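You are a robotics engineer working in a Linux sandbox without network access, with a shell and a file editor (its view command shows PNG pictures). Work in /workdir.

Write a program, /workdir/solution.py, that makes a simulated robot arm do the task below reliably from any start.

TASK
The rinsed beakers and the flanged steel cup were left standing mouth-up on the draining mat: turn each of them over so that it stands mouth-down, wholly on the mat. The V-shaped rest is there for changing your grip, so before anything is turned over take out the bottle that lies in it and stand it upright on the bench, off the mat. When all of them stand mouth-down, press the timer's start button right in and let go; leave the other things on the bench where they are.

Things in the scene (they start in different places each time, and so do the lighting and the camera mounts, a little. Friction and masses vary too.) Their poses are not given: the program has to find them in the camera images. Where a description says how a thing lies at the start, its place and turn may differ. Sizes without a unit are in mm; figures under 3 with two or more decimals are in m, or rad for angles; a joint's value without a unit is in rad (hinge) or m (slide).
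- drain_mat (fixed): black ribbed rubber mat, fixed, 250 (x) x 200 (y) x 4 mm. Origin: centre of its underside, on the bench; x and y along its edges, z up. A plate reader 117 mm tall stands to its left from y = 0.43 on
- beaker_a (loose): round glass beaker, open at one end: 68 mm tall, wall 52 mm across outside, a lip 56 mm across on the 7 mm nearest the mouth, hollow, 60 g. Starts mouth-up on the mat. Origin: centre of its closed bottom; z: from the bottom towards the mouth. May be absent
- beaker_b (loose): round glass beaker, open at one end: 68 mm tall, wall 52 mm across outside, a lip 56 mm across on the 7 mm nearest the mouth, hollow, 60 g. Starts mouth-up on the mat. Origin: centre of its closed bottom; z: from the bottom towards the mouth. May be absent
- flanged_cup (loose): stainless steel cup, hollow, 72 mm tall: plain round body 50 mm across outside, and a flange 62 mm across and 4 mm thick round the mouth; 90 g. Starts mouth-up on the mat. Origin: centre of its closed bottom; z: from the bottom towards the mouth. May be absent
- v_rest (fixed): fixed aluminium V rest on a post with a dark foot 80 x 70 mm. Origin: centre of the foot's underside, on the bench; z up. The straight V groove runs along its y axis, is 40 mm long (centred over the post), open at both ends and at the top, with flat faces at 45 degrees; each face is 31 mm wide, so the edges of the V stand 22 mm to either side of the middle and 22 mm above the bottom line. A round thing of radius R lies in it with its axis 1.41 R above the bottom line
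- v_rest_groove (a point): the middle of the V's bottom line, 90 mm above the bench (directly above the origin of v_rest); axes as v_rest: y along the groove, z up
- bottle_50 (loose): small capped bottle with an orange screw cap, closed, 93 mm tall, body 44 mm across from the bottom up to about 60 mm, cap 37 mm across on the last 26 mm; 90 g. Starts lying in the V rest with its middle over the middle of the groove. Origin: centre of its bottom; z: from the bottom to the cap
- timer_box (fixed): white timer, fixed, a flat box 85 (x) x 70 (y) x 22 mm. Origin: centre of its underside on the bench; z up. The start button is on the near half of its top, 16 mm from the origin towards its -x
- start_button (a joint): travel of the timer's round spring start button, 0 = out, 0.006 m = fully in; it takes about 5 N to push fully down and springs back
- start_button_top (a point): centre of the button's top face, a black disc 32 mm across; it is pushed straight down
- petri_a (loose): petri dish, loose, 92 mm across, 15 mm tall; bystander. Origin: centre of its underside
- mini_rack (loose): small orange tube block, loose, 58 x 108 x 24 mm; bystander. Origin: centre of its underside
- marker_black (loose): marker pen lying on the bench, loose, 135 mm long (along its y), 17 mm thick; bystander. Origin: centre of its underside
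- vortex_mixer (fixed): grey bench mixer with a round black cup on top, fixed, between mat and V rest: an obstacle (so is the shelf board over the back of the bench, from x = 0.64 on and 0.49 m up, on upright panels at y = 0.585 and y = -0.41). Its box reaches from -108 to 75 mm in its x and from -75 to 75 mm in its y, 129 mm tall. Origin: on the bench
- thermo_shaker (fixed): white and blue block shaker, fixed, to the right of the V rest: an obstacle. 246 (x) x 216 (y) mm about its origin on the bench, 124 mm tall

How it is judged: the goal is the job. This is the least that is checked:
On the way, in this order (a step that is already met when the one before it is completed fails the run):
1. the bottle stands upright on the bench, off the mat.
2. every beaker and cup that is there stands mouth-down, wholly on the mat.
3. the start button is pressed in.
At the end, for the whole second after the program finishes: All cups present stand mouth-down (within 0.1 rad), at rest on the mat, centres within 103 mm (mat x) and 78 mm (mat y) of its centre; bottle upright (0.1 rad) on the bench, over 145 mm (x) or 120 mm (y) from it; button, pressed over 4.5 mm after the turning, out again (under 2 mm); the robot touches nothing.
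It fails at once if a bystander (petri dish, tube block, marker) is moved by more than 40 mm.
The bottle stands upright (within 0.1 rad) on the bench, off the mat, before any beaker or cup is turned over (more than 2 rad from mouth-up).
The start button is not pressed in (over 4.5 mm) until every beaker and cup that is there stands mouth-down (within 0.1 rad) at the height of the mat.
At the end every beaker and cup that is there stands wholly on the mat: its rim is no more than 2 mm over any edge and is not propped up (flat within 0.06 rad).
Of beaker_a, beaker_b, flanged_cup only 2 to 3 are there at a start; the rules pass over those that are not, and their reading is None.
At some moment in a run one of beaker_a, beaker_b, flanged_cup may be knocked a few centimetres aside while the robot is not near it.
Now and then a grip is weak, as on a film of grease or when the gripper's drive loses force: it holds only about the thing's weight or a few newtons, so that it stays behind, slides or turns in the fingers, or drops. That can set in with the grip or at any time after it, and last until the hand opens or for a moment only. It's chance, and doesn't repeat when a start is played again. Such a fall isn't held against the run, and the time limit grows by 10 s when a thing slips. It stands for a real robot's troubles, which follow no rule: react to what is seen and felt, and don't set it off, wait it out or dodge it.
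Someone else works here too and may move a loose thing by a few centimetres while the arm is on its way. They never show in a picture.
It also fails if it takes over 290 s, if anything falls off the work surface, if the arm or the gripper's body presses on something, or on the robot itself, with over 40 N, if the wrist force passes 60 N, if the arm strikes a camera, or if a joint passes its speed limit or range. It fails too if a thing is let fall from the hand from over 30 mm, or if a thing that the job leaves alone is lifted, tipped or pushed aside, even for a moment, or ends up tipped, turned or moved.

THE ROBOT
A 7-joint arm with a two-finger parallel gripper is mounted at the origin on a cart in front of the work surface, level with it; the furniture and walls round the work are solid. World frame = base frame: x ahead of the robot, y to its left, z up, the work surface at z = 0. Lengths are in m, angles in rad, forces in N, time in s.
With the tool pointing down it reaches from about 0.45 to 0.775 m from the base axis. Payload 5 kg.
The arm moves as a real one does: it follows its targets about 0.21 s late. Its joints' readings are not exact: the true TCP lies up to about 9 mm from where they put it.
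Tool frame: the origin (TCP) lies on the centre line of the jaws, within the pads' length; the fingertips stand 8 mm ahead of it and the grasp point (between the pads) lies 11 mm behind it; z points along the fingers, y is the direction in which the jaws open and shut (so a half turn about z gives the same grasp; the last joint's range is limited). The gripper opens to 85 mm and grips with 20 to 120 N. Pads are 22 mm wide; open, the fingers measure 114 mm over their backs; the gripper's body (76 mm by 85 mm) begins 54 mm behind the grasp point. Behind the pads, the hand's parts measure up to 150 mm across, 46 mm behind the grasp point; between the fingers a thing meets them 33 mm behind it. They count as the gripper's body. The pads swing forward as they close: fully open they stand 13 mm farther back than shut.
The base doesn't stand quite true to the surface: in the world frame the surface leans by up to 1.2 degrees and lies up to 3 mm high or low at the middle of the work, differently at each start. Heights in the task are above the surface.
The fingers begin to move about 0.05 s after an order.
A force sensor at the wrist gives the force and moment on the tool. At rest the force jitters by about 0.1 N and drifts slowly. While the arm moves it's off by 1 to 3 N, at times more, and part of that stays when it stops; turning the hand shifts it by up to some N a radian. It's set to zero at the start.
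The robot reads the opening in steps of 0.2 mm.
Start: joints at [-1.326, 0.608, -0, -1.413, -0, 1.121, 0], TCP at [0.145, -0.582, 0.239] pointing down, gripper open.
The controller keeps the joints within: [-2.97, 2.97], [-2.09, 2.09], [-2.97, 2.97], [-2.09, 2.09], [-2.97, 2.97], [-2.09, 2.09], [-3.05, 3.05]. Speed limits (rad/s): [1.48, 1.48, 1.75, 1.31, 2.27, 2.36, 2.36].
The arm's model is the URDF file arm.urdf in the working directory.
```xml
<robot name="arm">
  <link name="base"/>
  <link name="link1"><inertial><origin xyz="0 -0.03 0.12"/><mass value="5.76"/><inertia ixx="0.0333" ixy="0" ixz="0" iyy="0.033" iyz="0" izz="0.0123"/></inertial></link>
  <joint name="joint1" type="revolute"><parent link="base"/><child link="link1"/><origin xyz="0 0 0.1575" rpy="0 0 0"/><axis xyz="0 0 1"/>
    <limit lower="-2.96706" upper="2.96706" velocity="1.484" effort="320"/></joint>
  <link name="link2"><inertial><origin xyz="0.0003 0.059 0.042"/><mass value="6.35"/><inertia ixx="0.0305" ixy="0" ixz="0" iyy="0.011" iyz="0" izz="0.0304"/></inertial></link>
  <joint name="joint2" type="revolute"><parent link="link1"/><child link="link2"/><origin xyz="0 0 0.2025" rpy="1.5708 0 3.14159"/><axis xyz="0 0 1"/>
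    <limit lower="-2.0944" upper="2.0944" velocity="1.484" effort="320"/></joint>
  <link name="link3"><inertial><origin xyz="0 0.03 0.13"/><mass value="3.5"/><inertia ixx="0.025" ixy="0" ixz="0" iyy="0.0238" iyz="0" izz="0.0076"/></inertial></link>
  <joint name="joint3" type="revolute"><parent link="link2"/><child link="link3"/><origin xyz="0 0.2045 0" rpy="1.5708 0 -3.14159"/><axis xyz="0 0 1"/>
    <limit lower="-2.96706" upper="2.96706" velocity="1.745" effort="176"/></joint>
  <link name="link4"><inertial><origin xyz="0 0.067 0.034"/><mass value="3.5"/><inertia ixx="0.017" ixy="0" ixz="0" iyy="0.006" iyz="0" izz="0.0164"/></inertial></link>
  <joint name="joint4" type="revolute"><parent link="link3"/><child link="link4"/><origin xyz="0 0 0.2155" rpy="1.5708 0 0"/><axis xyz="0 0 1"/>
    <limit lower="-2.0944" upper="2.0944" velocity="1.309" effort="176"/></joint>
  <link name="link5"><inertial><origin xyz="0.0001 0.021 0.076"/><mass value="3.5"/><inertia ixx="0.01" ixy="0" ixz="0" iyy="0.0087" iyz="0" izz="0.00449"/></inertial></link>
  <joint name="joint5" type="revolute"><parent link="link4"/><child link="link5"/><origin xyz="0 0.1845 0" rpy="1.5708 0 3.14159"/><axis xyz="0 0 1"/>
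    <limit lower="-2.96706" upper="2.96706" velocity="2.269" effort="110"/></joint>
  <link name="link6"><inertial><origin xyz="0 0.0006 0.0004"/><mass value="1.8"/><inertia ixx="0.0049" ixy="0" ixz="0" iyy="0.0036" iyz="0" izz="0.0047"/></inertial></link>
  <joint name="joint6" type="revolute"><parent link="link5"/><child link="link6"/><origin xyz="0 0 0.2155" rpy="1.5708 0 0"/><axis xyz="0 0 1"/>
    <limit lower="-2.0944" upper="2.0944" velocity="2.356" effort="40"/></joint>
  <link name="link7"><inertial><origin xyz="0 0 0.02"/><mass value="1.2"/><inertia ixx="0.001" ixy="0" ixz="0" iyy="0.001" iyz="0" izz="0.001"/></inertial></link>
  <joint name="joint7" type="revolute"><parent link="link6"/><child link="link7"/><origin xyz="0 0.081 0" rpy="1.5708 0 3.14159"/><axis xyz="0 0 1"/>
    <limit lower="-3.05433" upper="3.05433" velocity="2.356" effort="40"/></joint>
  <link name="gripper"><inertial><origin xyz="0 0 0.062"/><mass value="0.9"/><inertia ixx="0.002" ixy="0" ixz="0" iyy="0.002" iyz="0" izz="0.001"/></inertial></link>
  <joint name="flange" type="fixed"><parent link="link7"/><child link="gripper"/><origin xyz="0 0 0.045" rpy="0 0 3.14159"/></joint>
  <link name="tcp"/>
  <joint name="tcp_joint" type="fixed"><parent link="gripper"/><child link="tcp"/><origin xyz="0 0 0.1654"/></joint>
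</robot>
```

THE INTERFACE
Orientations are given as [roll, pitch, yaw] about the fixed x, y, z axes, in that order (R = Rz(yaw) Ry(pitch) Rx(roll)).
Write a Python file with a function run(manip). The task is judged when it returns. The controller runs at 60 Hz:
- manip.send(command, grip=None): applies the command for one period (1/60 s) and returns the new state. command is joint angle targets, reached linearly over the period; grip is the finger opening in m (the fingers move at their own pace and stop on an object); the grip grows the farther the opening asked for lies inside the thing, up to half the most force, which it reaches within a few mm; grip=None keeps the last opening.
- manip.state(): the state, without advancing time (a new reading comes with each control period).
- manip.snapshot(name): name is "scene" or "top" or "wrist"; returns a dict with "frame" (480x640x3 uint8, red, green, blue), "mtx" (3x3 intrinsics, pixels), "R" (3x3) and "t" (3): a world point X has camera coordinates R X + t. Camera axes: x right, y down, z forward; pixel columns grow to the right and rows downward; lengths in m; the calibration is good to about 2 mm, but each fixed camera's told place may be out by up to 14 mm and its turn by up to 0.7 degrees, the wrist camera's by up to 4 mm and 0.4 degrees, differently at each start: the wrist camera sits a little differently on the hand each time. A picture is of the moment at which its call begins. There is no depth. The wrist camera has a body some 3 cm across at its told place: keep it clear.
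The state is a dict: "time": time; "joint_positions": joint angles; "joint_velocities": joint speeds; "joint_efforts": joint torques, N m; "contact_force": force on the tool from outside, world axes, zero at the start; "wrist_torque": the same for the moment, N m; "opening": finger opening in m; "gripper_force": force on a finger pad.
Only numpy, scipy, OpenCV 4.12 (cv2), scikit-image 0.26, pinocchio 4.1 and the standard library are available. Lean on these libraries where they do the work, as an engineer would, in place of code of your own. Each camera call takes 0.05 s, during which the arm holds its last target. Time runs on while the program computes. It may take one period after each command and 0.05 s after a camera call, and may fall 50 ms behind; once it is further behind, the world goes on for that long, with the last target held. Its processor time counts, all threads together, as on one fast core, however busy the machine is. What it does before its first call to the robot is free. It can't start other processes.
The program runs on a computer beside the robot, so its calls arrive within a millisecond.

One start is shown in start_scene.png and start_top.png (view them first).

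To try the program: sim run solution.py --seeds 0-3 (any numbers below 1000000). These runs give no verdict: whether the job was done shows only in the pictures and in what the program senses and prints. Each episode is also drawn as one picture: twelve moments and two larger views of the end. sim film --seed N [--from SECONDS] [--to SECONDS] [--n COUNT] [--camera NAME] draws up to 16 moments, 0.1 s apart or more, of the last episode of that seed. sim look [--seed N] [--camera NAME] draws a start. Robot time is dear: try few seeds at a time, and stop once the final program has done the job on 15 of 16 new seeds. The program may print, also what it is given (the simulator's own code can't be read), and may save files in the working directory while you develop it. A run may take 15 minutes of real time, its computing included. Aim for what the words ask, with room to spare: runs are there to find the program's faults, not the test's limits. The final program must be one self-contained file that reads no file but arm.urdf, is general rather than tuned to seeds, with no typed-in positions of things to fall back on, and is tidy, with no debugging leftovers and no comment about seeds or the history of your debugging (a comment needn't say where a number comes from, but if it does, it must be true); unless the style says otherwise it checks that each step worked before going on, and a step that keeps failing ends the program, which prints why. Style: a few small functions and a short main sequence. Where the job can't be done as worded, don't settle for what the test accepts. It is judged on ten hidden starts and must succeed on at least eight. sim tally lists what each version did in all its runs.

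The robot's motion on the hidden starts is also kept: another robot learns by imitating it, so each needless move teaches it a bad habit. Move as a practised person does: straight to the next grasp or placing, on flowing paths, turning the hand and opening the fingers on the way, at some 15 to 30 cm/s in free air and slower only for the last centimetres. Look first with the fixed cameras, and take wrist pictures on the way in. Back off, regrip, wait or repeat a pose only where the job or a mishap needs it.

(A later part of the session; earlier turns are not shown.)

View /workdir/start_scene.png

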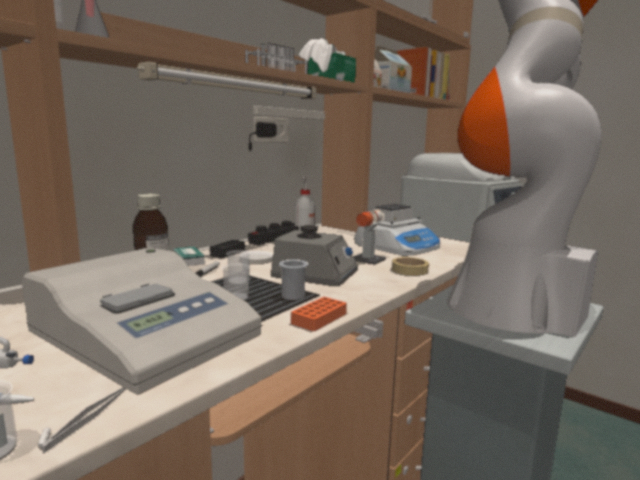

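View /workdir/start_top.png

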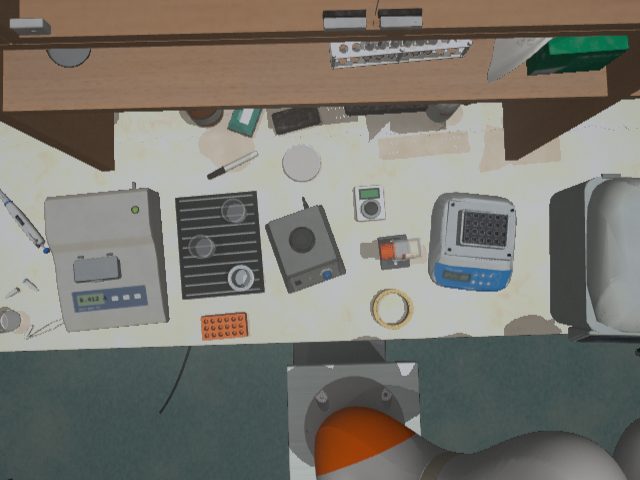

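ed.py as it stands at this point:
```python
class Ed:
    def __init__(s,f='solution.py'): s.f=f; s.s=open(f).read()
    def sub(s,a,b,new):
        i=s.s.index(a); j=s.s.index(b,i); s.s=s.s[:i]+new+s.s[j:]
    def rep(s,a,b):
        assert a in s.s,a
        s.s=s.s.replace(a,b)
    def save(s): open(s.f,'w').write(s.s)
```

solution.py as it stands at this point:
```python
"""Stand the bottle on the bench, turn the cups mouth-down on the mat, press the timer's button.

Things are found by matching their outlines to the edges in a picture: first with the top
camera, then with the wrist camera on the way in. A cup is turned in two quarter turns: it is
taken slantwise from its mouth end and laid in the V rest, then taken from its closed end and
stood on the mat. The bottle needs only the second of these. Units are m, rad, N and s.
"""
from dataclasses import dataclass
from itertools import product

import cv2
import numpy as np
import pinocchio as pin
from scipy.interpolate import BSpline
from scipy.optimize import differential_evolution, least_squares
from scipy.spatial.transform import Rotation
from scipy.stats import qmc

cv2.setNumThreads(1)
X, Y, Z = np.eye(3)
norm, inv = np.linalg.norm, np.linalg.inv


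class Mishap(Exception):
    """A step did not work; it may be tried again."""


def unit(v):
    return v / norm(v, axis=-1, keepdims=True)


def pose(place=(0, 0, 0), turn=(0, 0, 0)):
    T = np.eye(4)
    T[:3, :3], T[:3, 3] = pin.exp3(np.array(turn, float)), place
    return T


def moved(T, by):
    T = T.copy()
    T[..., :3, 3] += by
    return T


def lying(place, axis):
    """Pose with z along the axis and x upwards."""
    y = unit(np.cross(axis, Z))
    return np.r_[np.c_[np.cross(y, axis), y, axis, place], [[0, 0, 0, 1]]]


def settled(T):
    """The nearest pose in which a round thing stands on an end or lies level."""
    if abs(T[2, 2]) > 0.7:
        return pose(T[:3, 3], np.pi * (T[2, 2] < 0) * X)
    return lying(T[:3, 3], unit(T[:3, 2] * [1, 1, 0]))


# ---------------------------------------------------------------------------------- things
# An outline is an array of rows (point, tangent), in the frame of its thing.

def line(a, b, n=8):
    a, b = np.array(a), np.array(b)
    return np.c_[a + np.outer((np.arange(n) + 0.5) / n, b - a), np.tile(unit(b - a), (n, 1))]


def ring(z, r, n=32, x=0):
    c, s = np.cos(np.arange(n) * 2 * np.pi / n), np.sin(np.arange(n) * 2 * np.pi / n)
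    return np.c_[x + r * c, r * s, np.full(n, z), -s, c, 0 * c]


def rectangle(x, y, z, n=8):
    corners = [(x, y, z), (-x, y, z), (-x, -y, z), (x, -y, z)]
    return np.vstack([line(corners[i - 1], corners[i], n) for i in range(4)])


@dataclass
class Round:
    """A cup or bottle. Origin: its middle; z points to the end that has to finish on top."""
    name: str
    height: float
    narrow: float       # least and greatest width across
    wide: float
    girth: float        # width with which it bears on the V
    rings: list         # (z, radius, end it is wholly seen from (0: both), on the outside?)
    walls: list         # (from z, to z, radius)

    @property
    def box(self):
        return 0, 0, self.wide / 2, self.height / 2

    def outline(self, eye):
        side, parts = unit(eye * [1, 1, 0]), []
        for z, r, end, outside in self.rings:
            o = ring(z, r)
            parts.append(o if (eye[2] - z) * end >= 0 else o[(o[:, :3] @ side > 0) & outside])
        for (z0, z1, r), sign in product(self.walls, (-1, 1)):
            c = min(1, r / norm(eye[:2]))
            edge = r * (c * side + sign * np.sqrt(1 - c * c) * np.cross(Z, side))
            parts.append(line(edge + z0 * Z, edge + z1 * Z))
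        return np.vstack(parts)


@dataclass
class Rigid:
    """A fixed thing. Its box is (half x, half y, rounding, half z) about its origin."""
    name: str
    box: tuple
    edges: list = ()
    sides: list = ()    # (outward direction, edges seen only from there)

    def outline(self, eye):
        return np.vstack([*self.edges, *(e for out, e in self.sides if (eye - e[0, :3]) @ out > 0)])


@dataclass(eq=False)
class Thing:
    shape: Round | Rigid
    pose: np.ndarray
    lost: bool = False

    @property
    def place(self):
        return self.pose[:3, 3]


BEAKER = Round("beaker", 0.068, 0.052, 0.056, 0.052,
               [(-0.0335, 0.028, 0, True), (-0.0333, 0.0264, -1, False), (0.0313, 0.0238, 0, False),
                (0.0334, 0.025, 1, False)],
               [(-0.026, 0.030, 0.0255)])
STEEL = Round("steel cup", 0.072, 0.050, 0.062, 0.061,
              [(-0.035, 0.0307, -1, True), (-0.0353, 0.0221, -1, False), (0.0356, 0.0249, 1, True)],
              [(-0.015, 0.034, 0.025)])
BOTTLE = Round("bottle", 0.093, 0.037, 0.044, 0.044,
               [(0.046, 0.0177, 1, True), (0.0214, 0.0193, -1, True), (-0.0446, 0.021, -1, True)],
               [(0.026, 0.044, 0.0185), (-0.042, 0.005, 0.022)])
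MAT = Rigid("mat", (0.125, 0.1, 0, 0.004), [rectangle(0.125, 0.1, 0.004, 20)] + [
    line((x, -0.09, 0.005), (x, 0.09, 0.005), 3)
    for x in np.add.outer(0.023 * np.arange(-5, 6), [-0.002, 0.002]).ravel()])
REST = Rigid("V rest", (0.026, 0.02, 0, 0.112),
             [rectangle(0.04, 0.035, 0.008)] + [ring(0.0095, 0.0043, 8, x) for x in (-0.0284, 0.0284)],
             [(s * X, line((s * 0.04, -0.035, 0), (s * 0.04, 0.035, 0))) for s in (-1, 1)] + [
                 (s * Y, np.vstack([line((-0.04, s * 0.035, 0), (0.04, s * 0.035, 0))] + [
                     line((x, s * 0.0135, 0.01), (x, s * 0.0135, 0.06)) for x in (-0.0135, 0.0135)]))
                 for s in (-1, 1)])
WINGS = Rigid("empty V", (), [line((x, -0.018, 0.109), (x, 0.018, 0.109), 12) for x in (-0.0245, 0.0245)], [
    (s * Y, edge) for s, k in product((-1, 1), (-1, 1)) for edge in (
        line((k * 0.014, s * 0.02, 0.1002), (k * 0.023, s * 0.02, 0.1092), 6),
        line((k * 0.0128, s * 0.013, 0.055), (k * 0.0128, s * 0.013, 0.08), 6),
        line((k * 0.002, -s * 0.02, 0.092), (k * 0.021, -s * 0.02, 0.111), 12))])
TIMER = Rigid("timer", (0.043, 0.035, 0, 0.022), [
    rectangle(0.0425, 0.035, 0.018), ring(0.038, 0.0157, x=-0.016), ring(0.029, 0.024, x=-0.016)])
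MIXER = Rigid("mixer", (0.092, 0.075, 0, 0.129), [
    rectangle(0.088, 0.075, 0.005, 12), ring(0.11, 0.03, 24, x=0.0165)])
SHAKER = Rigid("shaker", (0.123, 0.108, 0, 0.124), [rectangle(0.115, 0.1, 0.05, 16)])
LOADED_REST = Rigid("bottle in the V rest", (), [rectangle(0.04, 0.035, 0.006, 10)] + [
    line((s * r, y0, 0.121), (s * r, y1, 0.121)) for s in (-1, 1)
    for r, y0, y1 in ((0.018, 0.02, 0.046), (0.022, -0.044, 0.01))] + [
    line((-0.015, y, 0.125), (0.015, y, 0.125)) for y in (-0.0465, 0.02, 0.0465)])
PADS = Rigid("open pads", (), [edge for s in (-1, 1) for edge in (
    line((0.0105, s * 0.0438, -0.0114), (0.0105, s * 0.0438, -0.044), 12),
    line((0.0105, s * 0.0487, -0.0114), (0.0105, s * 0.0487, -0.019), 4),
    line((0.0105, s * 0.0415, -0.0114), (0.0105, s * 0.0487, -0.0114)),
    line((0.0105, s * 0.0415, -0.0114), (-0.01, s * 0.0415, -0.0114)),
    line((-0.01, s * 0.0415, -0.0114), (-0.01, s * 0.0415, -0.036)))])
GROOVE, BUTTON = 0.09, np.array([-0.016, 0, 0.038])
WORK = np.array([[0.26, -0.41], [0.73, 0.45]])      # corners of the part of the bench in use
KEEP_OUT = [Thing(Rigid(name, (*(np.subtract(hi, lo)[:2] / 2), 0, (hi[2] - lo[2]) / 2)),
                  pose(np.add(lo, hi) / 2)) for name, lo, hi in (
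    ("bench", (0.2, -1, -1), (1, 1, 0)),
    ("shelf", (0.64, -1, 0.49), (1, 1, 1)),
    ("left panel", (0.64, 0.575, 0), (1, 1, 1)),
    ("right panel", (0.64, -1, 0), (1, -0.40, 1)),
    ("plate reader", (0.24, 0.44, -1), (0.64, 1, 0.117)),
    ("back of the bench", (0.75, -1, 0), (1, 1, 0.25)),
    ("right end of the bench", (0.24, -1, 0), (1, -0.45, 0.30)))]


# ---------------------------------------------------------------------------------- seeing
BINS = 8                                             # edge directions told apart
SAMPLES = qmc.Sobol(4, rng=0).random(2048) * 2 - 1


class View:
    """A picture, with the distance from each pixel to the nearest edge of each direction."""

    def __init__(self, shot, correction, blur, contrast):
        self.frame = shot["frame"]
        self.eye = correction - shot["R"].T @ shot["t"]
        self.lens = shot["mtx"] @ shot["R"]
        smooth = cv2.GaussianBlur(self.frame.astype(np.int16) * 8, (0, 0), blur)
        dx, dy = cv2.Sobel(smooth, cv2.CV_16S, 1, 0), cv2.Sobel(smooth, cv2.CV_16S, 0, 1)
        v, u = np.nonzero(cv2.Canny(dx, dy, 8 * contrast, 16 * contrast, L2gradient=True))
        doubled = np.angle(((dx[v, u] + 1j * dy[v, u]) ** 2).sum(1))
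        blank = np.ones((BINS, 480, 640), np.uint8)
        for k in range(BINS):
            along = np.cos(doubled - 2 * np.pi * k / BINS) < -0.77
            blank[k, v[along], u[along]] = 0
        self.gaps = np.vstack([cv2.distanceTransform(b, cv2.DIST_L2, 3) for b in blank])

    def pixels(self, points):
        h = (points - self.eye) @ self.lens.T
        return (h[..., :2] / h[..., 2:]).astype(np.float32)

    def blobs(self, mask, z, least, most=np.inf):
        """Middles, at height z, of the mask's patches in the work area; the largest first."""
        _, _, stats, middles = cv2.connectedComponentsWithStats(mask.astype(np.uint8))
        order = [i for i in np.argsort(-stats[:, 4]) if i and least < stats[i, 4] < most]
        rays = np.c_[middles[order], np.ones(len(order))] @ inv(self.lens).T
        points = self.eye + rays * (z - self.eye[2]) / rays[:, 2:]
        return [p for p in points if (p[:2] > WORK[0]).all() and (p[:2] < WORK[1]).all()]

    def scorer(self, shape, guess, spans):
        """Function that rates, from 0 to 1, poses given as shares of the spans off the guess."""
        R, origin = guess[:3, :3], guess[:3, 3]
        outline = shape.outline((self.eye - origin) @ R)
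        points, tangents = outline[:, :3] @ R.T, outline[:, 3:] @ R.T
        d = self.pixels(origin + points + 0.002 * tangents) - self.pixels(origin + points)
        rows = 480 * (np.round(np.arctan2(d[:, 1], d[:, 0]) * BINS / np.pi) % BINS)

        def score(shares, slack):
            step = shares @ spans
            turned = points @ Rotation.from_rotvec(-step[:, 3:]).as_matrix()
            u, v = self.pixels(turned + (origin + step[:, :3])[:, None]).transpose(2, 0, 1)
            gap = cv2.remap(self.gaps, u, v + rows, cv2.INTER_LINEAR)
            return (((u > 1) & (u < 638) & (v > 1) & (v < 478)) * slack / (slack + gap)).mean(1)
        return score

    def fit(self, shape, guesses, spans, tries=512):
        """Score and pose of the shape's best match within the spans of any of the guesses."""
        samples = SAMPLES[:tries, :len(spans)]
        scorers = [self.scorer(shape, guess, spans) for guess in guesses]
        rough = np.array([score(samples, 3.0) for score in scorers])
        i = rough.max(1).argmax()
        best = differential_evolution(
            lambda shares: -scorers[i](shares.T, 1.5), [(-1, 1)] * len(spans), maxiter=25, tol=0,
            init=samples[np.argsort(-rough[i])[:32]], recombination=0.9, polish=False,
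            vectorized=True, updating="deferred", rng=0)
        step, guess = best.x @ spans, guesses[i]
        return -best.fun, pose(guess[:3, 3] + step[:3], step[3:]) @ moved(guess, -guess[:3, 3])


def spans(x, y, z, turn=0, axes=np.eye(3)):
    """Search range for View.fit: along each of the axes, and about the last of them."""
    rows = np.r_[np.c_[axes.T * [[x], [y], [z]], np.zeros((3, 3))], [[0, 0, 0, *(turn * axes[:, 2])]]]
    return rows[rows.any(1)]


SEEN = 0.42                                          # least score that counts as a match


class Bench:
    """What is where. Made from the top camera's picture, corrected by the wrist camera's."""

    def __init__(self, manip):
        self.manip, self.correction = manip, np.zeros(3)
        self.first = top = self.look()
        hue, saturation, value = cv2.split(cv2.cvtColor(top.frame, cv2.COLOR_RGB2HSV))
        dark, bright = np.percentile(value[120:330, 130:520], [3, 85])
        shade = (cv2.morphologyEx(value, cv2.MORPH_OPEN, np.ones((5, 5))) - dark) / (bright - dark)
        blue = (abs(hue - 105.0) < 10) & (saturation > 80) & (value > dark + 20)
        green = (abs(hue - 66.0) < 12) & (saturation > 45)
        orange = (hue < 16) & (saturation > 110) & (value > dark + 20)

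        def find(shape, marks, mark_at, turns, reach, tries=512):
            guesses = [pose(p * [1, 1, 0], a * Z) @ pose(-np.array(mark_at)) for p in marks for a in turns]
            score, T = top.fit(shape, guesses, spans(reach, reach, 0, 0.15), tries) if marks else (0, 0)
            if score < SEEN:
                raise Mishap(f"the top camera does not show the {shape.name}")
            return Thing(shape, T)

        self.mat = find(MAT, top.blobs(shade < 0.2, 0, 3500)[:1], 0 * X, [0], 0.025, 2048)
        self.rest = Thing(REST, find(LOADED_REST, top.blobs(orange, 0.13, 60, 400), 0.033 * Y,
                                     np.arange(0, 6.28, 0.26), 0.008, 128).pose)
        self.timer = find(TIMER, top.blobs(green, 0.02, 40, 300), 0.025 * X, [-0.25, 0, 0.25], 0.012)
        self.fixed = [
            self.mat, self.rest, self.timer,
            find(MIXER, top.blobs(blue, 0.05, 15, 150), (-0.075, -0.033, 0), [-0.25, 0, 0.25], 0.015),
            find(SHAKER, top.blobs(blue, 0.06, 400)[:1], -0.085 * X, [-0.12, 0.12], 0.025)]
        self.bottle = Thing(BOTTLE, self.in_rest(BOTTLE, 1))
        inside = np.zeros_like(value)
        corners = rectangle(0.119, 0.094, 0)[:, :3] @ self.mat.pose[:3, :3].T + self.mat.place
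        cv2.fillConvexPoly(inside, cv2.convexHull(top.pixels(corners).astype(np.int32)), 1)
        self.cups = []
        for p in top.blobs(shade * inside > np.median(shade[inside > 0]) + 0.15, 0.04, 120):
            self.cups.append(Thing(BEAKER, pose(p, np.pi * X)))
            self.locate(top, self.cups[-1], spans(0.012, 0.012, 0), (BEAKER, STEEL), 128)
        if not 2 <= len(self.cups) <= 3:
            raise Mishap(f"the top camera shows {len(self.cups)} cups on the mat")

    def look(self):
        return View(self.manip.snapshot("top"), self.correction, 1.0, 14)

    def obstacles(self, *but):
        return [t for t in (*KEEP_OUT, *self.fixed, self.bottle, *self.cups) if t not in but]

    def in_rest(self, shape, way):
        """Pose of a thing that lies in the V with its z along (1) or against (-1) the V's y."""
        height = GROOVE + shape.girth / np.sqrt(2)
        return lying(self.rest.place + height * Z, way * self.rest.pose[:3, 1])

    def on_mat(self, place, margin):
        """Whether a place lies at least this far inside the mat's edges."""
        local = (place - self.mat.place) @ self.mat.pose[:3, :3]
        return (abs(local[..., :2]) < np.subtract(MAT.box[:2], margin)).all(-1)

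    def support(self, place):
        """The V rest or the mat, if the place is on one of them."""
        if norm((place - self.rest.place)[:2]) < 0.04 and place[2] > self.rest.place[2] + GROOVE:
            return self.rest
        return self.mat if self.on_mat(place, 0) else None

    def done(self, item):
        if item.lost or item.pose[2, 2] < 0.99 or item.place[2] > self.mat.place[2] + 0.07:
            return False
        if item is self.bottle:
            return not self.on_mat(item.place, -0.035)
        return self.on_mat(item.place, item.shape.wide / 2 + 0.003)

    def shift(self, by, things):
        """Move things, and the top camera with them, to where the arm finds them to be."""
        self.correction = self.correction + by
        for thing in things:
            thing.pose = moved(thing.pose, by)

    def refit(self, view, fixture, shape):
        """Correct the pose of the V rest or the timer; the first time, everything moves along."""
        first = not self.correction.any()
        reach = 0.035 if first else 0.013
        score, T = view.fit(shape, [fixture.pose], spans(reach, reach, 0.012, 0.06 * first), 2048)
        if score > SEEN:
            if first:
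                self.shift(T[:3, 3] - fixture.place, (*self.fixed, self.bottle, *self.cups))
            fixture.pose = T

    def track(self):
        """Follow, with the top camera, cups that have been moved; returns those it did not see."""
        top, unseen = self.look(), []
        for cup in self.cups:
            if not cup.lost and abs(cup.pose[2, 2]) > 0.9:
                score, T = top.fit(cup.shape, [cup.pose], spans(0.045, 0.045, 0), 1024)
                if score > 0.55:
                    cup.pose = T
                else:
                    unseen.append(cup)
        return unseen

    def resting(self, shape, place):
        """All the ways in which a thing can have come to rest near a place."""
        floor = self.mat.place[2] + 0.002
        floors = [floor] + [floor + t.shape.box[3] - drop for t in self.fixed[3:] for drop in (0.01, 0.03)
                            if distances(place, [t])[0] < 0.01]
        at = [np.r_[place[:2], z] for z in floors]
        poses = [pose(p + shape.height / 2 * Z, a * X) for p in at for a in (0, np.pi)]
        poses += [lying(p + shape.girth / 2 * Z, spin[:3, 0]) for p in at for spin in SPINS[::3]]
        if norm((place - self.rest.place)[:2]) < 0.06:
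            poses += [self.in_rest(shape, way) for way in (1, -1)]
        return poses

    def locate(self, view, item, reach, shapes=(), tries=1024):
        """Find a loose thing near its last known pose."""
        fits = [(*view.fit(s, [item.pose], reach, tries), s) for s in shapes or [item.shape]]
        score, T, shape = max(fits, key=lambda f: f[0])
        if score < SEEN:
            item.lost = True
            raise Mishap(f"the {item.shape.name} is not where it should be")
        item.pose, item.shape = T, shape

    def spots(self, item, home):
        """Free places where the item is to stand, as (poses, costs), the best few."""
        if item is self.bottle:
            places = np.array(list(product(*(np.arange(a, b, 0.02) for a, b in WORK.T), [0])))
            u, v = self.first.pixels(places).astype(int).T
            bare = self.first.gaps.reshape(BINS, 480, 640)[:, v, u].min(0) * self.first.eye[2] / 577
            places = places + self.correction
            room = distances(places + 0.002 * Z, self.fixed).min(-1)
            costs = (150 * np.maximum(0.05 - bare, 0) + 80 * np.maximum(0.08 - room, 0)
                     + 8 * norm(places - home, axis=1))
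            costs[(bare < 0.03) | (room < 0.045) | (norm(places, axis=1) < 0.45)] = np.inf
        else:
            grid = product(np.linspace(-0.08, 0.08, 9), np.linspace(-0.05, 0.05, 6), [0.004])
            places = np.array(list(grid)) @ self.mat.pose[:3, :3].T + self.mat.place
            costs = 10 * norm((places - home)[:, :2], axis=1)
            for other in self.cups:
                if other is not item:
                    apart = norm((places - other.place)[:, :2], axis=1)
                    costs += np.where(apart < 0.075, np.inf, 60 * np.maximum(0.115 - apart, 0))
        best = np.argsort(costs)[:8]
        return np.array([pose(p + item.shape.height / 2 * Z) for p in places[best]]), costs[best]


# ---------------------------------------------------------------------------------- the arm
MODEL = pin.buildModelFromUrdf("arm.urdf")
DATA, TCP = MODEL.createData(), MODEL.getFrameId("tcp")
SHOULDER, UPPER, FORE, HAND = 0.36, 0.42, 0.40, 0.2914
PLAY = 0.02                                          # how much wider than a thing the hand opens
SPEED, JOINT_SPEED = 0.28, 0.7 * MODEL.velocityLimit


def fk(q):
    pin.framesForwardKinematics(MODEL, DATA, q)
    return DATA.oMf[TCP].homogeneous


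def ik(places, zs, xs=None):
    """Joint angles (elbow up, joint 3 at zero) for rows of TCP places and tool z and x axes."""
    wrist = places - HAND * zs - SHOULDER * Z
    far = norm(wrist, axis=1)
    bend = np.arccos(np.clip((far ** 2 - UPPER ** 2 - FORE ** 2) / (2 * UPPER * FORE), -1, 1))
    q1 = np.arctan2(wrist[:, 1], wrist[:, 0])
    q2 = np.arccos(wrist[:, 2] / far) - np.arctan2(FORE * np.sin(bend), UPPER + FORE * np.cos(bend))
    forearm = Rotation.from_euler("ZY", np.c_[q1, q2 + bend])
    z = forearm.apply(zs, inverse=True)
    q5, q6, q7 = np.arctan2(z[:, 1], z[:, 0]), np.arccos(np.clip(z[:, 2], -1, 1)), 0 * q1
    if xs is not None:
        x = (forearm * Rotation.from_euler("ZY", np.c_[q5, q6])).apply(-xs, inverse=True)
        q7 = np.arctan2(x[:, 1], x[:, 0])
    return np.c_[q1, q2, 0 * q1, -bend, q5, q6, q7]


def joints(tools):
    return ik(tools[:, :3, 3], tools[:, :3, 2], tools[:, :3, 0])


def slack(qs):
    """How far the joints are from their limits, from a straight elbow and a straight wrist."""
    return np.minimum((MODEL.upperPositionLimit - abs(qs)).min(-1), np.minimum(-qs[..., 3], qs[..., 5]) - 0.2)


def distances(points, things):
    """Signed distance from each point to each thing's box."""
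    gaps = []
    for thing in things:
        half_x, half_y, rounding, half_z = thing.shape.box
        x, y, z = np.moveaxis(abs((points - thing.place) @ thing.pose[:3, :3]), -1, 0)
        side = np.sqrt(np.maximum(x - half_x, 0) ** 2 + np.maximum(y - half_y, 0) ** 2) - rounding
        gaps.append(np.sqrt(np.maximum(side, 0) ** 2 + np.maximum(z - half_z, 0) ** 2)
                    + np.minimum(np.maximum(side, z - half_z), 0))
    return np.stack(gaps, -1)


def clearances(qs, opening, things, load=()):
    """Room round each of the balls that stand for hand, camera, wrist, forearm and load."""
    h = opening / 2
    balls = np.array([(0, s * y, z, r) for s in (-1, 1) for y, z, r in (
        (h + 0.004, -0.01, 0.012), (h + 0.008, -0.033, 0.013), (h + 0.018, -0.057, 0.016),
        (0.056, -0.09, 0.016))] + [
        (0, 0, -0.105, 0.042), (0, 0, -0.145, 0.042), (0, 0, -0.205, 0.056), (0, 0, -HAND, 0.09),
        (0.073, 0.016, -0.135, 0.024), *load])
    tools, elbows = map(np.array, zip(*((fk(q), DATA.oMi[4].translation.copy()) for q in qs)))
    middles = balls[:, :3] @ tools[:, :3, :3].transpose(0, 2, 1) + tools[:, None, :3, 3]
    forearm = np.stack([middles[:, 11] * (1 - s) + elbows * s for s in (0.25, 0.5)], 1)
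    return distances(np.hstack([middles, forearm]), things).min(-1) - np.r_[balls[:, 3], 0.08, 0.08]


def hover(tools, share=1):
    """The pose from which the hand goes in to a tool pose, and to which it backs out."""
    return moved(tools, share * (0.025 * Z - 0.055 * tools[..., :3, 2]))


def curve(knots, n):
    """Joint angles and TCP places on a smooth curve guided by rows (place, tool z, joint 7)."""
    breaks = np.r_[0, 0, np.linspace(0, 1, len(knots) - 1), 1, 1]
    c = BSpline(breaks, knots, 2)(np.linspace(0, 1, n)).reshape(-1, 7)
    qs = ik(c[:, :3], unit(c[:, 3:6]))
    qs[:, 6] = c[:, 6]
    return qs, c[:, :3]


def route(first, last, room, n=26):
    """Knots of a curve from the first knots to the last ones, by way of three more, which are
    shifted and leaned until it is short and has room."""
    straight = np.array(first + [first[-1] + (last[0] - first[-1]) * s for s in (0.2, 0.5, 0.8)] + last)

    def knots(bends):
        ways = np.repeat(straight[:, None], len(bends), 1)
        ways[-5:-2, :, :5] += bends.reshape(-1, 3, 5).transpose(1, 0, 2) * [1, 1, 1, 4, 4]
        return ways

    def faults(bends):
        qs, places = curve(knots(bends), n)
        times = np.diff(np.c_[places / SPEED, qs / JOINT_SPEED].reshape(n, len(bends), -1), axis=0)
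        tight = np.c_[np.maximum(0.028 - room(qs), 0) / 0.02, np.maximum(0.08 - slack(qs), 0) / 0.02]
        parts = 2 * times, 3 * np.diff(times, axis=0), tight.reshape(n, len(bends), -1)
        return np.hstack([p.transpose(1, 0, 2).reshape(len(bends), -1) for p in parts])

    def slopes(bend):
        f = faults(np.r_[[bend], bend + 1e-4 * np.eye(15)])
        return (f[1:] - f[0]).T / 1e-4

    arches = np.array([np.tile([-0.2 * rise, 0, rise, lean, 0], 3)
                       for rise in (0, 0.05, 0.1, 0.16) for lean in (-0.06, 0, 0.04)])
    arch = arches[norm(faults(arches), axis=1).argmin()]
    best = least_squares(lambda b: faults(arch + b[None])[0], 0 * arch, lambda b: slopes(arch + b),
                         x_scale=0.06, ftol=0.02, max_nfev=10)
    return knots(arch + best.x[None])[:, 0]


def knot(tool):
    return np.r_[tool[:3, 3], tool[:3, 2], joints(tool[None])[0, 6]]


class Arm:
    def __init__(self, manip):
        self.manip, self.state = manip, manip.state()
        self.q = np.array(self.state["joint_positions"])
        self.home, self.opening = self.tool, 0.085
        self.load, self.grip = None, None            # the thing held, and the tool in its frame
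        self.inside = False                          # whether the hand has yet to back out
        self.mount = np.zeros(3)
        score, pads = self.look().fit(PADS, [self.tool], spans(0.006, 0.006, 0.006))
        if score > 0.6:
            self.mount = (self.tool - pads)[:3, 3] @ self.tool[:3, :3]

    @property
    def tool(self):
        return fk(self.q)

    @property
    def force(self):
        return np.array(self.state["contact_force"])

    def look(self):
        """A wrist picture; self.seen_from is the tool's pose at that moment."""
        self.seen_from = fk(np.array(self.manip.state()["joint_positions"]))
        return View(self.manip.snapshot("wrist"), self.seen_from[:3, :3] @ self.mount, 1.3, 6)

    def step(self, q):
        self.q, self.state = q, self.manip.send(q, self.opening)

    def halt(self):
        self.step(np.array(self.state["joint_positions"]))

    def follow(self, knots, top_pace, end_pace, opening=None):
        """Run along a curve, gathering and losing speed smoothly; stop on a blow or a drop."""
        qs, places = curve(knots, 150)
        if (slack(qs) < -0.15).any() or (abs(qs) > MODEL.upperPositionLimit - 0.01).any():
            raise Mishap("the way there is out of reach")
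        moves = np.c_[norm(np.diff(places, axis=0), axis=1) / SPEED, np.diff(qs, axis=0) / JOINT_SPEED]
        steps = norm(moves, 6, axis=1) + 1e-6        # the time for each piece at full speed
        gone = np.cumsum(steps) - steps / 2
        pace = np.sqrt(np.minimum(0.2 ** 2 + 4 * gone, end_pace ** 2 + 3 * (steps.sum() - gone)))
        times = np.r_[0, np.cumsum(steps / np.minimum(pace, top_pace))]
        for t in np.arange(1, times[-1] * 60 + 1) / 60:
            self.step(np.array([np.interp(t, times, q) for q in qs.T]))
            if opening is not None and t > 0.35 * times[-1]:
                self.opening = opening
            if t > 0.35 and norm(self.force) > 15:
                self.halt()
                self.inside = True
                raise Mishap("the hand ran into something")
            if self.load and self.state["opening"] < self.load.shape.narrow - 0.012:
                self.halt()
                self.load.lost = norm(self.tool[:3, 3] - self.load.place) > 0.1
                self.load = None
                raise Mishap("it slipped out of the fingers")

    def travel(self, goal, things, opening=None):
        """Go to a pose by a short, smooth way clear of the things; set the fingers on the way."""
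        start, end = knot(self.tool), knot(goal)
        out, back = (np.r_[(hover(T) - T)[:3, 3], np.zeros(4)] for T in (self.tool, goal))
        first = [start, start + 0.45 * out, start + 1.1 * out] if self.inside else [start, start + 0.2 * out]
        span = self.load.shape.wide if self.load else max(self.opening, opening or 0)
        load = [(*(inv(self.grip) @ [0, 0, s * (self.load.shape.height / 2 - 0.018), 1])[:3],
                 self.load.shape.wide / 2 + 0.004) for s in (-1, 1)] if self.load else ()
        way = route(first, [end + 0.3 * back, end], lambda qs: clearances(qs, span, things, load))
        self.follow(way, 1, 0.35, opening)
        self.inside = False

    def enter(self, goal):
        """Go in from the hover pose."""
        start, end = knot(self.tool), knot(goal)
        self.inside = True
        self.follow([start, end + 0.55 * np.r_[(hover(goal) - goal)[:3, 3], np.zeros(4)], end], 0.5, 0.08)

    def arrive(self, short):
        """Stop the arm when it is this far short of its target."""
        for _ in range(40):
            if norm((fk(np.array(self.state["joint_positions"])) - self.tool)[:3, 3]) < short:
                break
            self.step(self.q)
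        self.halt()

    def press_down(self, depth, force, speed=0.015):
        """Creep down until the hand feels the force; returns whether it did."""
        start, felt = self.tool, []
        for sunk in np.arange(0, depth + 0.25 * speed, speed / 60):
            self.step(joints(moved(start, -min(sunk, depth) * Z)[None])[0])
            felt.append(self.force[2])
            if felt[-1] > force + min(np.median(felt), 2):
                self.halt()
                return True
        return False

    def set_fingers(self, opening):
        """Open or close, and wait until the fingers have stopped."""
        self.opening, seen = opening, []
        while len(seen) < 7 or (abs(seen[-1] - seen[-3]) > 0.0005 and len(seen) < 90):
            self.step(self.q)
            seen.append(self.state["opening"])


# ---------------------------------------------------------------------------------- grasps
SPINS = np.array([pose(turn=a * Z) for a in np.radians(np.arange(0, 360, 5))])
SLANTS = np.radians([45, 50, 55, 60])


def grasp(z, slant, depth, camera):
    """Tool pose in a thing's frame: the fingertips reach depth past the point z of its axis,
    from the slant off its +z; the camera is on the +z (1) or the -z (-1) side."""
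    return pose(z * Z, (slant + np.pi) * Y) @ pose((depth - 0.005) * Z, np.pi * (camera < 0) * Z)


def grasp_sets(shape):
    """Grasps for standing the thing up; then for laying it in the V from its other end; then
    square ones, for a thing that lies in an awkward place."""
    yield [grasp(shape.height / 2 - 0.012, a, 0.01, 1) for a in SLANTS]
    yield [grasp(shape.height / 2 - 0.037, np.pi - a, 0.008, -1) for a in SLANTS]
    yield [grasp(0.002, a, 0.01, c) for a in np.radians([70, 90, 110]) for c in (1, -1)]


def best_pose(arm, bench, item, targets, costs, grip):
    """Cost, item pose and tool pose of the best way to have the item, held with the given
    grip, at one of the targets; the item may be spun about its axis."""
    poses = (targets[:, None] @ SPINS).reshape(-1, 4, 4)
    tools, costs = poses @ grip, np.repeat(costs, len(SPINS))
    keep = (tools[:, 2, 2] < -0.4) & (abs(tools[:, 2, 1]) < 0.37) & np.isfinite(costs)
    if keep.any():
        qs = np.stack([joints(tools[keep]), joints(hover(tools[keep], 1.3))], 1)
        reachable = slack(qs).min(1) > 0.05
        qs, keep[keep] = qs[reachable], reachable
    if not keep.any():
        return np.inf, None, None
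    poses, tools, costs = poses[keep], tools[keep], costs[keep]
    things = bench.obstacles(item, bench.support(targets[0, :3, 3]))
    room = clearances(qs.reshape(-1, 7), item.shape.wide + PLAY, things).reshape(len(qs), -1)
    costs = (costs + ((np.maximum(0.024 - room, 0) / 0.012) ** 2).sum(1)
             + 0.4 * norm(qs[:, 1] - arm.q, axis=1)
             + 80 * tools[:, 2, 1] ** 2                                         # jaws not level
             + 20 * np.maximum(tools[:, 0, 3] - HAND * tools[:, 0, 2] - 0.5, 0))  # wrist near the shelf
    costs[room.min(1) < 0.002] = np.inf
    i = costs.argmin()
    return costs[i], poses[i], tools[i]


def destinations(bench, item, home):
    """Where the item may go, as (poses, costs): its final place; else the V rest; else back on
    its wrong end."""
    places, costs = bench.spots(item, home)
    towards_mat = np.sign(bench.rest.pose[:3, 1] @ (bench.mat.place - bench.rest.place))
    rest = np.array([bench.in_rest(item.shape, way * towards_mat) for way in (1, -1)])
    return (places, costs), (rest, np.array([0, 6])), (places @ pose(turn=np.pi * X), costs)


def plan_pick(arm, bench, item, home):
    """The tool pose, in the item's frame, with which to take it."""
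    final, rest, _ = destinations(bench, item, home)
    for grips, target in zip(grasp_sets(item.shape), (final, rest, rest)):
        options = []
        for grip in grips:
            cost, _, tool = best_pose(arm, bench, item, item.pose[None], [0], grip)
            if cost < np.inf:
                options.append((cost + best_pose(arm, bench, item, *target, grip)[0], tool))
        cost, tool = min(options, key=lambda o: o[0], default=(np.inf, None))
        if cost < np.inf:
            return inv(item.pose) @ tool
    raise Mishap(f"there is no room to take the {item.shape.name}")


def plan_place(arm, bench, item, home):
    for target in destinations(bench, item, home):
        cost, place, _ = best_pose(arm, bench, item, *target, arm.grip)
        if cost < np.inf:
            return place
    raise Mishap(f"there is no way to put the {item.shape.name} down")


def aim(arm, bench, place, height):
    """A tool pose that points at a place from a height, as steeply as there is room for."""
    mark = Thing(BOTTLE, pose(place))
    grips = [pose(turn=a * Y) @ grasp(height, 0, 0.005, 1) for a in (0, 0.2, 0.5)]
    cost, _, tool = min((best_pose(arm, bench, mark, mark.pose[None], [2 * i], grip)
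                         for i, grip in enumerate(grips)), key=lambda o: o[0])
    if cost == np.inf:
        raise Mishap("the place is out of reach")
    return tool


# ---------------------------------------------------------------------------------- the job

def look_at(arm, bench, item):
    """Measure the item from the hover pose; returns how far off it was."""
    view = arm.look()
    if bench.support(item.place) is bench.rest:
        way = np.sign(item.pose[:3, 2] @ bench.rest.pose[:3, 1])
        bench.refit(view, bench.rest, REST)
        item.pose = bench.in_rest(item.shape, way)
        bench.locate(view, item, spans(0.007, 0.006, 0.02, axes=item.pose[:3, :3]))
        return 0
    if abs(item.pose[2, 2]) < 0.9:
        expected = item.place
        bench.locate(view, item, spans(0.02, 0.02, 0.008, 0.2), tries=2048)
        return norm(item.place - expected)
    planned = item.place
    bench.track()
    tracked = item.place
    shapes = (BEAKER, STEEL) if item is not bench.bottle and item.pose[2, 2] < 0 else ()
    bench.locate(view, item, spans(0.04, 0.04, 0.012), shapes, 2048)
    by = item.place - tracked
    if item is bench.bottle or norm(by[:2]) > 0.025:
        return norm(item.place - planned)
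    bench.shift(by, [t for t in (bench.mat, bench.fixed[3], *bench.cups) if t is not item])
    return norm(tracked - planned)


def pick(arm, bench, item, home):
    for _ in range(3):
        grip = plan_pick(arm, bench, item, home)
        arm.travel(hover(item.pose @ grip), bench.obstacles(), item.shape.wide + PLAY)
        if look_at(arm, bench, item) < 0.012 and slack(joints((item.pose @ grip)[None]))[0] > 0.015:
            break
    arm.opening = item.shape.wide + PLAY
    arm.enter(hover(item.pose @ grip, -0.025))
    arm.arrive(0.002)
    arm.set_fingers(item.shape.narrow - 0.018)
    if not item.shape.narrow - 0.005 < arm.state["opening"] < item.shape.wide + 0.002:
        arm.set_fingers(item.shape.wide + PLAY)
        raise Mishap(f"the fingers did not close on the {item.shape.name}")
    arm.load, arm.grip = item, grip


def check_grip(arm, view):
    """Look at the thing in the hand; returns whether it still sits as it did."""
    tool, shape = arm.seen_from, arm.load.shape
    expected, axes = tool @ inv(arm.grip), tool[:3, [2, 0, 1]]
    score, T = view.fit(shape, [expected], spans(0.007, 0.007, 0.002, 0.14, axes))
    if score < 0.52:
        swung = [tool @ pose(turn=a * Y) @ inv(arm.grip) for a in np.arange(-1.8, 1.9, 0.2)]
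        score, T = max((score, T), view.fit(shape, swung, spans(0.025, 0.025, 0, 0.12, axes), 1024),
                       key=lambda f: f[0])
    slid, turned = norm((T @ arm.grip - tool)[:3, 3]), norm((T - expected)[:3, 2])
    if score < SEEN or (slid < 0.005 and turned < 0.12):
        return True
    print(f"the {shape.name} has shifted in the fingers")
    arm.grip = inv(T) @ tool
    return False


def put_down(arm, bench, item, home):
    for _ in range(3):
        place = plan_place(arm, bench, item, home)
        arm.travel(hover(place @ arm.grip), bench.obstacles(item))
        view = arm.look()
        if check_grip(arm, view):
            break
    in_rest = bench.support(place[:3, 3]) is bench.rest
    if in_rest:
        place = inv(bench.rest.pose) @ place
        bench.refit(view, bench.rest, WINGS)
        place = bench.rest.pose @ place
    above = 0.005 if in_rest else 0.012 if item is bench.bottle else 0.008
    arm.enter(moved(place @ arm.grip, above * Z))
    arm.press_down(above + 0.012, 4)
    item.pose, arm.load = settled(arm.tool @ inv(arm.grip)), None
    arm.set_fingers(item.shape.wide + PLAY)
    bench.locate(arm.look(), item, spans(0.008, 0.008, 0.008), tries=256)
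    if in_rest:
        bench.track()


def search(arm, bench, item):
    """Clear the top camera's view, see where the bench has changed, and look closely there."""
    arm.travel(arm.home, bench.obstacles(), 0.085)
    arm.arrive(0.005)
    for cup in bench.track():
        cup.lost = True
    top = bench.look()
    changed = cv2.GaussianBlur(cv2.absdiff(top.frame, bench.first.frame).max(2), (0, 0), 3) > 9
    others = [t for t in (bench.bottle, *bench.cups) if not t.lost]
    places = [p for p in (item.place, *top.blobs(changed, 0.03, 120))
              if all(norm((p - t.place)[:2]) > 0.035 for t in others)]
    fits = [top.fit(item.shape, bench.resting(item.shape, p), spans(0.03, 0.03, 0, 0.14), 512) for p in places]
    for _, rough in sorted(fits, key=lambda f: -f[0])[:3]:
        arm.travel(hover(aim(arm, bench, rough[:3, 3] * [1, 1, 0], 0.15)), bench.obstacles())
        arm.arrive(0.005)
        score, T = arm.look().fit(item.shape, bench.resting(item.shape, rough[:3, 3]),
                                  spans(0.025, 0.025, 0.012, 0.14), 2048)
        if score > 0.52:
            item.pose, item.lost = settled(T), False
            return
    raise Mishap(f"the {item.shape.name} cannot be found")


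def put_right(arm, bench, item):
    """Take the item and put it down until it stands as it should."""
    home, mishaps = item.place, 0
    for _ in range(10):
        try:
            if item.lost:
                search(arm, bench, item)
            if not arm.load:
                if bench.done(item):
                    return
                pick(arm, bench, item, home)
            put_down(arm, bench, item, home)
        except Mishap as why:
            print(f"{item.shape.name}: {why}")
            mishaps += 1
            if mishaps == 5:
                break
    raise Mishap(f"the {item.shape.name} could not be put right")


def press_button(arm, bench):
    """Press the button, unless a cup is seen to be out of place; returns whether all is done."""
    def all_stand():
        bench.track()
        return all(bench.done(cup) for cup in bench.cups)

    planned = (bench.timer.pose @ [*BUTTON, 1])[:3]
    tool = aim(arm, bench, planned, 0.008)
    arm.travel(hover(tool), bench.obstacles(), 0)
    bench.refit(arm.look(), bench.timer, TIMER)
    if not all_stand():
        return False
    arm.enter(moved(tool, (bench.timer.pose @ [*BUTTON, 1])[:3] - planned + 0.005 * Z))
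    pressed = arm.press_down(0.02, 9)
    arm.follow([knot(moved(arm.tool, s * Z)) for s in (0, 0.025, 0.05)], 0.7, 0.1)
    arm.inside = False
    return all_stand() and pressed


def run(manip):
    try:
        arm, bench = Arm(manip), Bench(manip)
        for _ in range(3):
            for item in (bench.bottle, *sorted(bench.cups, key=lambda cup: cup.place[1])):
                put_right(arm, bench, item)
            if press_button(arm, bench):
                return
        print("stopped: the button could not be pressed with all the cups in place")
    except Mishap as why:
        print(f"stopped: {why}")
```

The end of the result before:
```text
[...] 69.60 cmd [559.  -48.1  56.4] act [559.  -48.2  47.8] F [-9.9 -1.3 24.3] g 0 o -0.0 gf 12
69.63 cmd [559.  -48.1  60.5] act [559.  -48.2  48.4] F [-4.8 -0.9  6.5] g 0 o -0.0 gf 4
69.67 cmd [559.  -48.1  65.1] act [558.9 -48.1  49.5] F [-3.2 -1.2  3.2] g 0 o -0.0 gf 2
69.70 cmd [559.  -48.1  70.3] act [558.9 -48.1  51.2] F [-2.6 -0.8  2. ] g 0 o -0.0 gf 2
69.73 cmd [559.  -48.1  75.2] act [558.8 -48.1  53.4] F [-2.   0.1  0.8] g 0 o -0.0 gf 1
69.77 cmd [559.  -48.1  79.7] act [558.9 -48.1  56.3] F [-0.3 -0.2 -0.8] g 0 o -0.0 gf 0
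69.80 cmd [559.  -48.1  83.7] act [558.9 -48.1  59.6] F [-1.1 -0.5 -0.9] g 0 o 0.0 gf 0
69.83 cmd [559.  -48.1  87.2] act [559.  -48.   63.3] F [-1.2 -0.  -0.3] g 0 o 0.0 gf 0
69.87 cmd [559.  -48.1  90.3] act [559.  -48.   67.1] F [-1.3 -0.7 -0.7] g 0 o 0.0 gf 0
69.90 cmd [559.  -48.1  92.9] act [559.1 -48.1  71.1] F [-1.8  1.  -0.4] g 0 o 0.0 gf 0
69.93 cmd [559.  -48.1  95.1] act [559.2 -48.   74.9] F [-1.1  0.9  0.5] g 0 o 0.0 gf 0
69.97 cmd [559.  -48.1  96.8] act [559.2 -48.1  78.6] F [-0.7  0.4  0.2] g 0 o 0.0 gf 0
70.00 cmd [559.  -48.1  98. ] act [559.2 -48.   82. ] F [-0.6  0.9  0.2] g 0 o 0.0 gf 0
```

```bash
cd /workdir && cp solution.py data/sol_v1.py && cat > e1.py <<'EOF'
from ed import Ed
e=Ed()
e.sub('    def fit(self, shape, guesses','def spans(x','''    def fit(self, shape, guesses, spans, tries=512):
        """Score and pose of the shape's best match within the spans of any of the guesses.
        Of two matches that are about as good, the one nearer to its guess wins."""
        def cost(score, shares, slack):
            return 0.04 * (shares ** 2).sum(1) - score(shares, slack)

        samples = SAMPLES[:tries, :len(spans)]
        scorers = [self.scorer(shape, guess, spans) for guess in guesses]
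        rough = np.array([cost(score, samples, 3.0) for score in scorers])
        i = rough.min(1).argmin()
        best = differential_evolution(
            lambda shares: cost(scorers[i], shares.T, 1.5), [(-1, 1)] * len(spans), maxiter=25, tol=0,
            init=samples[np.argsort(rough[i])[:32]], recombination=0.9, polish=False,
            vectorized=True, updating="deferred", rng=0).x
        step, origin = best @ spans, guesses[i][:3, 3]
        return scorers[i](best[None], 1.5)[0], pose(origin + step[:3], step[3:]) @ moved(guesses[i], -origin)


''')
e.rep('''SEEN = 0.42                                          # least score that counts as a match
''','''SEEN, SURE = 0.42, 0.52                              # least score of an expected match, of any match
''')
e.sub('        self.fixed = [\n','        self.bottle = Thing','''        self.mixer = find(MIXER, top.blobs(blue, 0.05, 15, 150), (-0.075, -0.033, 0), [-0.25, 0, 0.25], 0.015)
        self.shaker = find(SHAKER, top.blobs(blue, 0.06, 400)[:1], -0.085 * X, [-0.12, 0.12], 0.025)
        self.fixed = self.mat, self.rest, self.timer, self.mixer, self.shaker
''')
e.rep('for t in self.fixed[3:] for drop','for t in (self.mixer, self.shaker) for drop')
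e.rep('bench.fixed[3]','bench.mixer')
e.rep("reach = 0.035 if first else 0.013\n        score, T = view.fit(shape, [fixture.pose], spans(reach, reach, 0.012, 0.06 * first), 2048)",
      "reach = 0.04 if first else 0.018\n        score, T = view.fit(shape, [fixture.pose], spans(reach, reach, 0.015, 0.08 * first), 2048)")
e.sub('                score, T = top.fit(cup.shape, [cup.pose], spans(0.045','        return unseen','''                score, T = top.fit(cup.shape, [cup.pose], spans(0.06, 0.06, 0), 2048)
                if score > SURE and self.vacant(T[:3, 3], cup):
                    cup.pose = T
                else:
                    unseen.append(cup)
''')
e.rep('''    def done(self, item):
''','''    def vacant(self, place, item):
        """Whether no loose thing but the item is known to be at a place."""
        return all(t is item or t.lost or norm((place - t.place)[:2]) > 0.04 for t in (self.bottle, *self.cups))

    def done(self, item):
''')
e.rep('''            u, v = self.first.pixels(places).astype(int).T
            bare = self.first.gaps.reshape(BINS, 480, 640)[:, v, u].min(0) * self.first.eye[2] / 577
            places = places + self.correction
''','''            bare, places = self.first.bare(places), places + self.correction
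''')
e.rep('''        self.lens = shot["mtx"] @ shot["R"]
''','''        self.lens, self.focal = shot["mtx"] @ shot["R"], shot["mtx"][0, 0]
''')
e.rep('''    def blobs(self, mask''','''    def bare(self, points):
        """How far from each point the picture is free of edges."""
        u, v = self.pixels(points).astype(int).T
        return self.gaps.reshape(BINS, 480, 640)[:, v, u].min(0) * norm(points - self.eye, axis=1) / self.focal

    def blobs(self, mask''')
e.rep('def press_down(self, depth, force, speed=0.015)','def press_down(self, depth, force, speed=0.012)')
e.sub("    if bench.support(item.place) is bench.rest:\n        way","    if abs(item.pose[2, 2]) < 0.9:",'''    if bench.support(item.place) is bench.rest:
        way = np.sign(item.pose[:3, 2] @ bench.rest.pose[:3, 1])
        if not bench.correction.any():
            bench.refit(view, bench.rest, REST)
        item.pose = bench.in_rest(item.shape, way)
        leeway = 0.01 if item is bench.bottle else 0.005
        bench.locate(view, item, spans(leeway, 0.007, 0.02, axes=item.pose[:3, :3]))
        return 0
''')
e.sub('def check_grip','def search','''def check_grip(arm, view):
    """Look at the thing in the hand; returns how much lower it may reach than it should. If it
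    has slid or turned by much, the grip is corrected and None is returned."""
    tool, shape = arm.seen_from, arm.load.shape
    expected, axes = tool @ inv(arm.grip), tool[:3, [2, 0, 1]]
    score, T = view.fit(shape, [expected], spans(0.008, 0.008, 0.002, 0.14, axes))
    if score < 0.55:
        swung = [tool @ pose(turn=a * Y) @ inv(arm.grip) for a in np.arange(-1.8, 1.9, 0.2)]
        better, there = view.fit(shape, swung, spans(0.03, 0.03, 0, 0.15, axes), 1024)
        if better > max(score + 0.05, SEEN):
            print(f"{shape.name}: it has shifted in the fingers")
            arm.grip = inv(there) @ tool
            return None
    return max(expected[2, 3] - T[2, 3], 0) + norm((T - expected)[:3, 2]) * shape.wide / 2


def put_down(arm, bench, item, home):
    place = plan_place(arm, bench, item, home)
    arm.travel(hover(place @ arm.grip), bench.obstacles(item))
    view = arm.look()
    sag = check_grip(arm, view)
    if sag is None:
        return
    in_rest = bench.support(place[:3, 3]) is bench.rest
    if in_rest:
        place = inv(bench.rest.pose) @ place
        bench.refit(view, bench.rest, WINGS)
        place = bench.rest.pose @ place
    above = sag + (0.004 if in_rest else 0.011 if item is bench.bottle else 0.006)
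    arm.enter(moved(place @ arm.grip, above * Z))
    arm.press_down(above + 0.012, 4)
    item.pose, arm.load = place, None
    arm.set_fingers(item.shape.wide + PLAY)
    if arm.look().fit(item.shape, [place], spans(0.01, 0.01, 0.01))[0] < SEEN:
        item.lost = True
        raise Mishap("it did not stay where it was put")
    if in_rest:
        bench.track()


''')
e.save()
EOF
python e1.py && OMP_NUM_THREADS=1 python t_plan.py 0 20
```

```text
total 34s [ 0.47  -0.109] 0.28 2 [(11, 'goal', ''), (13, 'goal', ''), (19, 'goal', '')]
total 30s [ 0.444 -0.05 ] -0.06 2 [(20, 'goal', ''), (23, 'goal', ''), (23, 'goal', '')]
total 32s [ 0.546 -0.104] 0.24 2 [(16, 'goal', ''), (18, 'right panel', 'place'), (20, 'shelf', 'place')]
total 41s [ 0.438 -0.06 ] -0.01 3 [(7, 'goal', ''), (10, 'goal', ''), (13, 'goal', '')]
total 44s [ 0.469 -0.092] -0.04 3 [(7, 'goal', ''), (14, 'goal', ''), (16, 'goal', '')]
total 45s [ 0.532 -0.108] 0.28 3 [(6, 'goal', ''), (7, 'goal', ''), (9, 'goal', '')]
total 46s [ 0.485 -0.12 ] -0.41 3 [(14, 'goal', ''), (17, 'shelf', 'pick'), (20, 'goal', '')]
total 44s [ 0.507 -0.104] -0.51 3 [(10, 'goal', ''), (17, 'goal', ''), (18, 'shelf', 'pick')]
total 33s [ 0.479 -0.119] -0.36 2 [(21, 'goal', ''), (21, 'goal', ''), (23, 'goal', '')]
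total 46s [ 0.484 -0.056] 0.48 3 [(8, 'goal', ''), (13, 'goal', ''), (13, 'goal', '')]
total 40s [ 0.419 -0.061] 0.18 3 [(8, 'goal', ''), (13, 'goal', ''), (13, 'goal', '')]
total 33s [ 0.538 -0.121] -0.15 2 [(8, 'goal', ''), (15, 'goal', ''), (16, 'goal', '')]
total 33s [ 0.424 -0.071] 0.38 2 [(13, 'goal', ''), (20, 'goal', ''), (20, 'goal', '')]
total 44s [ 0.488 -0.057] -0.03 3 [(10, 'goal', ''), (16, 'goal', ''), (17, 'goal', '')]
total 46s [ 0.536 -0.106] -0.03 3 [(10, 'goal', ''), (11, 'goal', ''), (20, 'goal', '')]
total 44s [ 0.46  -0.077] 0.38 3 [(7, 'goal', ''), (7, 'goal', ''), (17, 'goal', '')]
total 42s [ 0.425 -0.056] 0.2 3 [(8, 'goal', ''), (13, 'goal', ''), (13, 'goal', '')]
total 29s [ 0.46  -0.043] 0.12 2 [(22, 'goal', ''), (23, 'goal', ''), (24, 'goal', '')]
total 43s [ 0.497 -0.034] 0.44 3 [(7, 'goal', ''), (12, 'goal', ''), (14, 'goal', '')]
total 44s [ 0.511 -0.091] 0.22 3 [(9, 'goal', ''), (10, 'goal', ''), (14, 'goal', '')]
```

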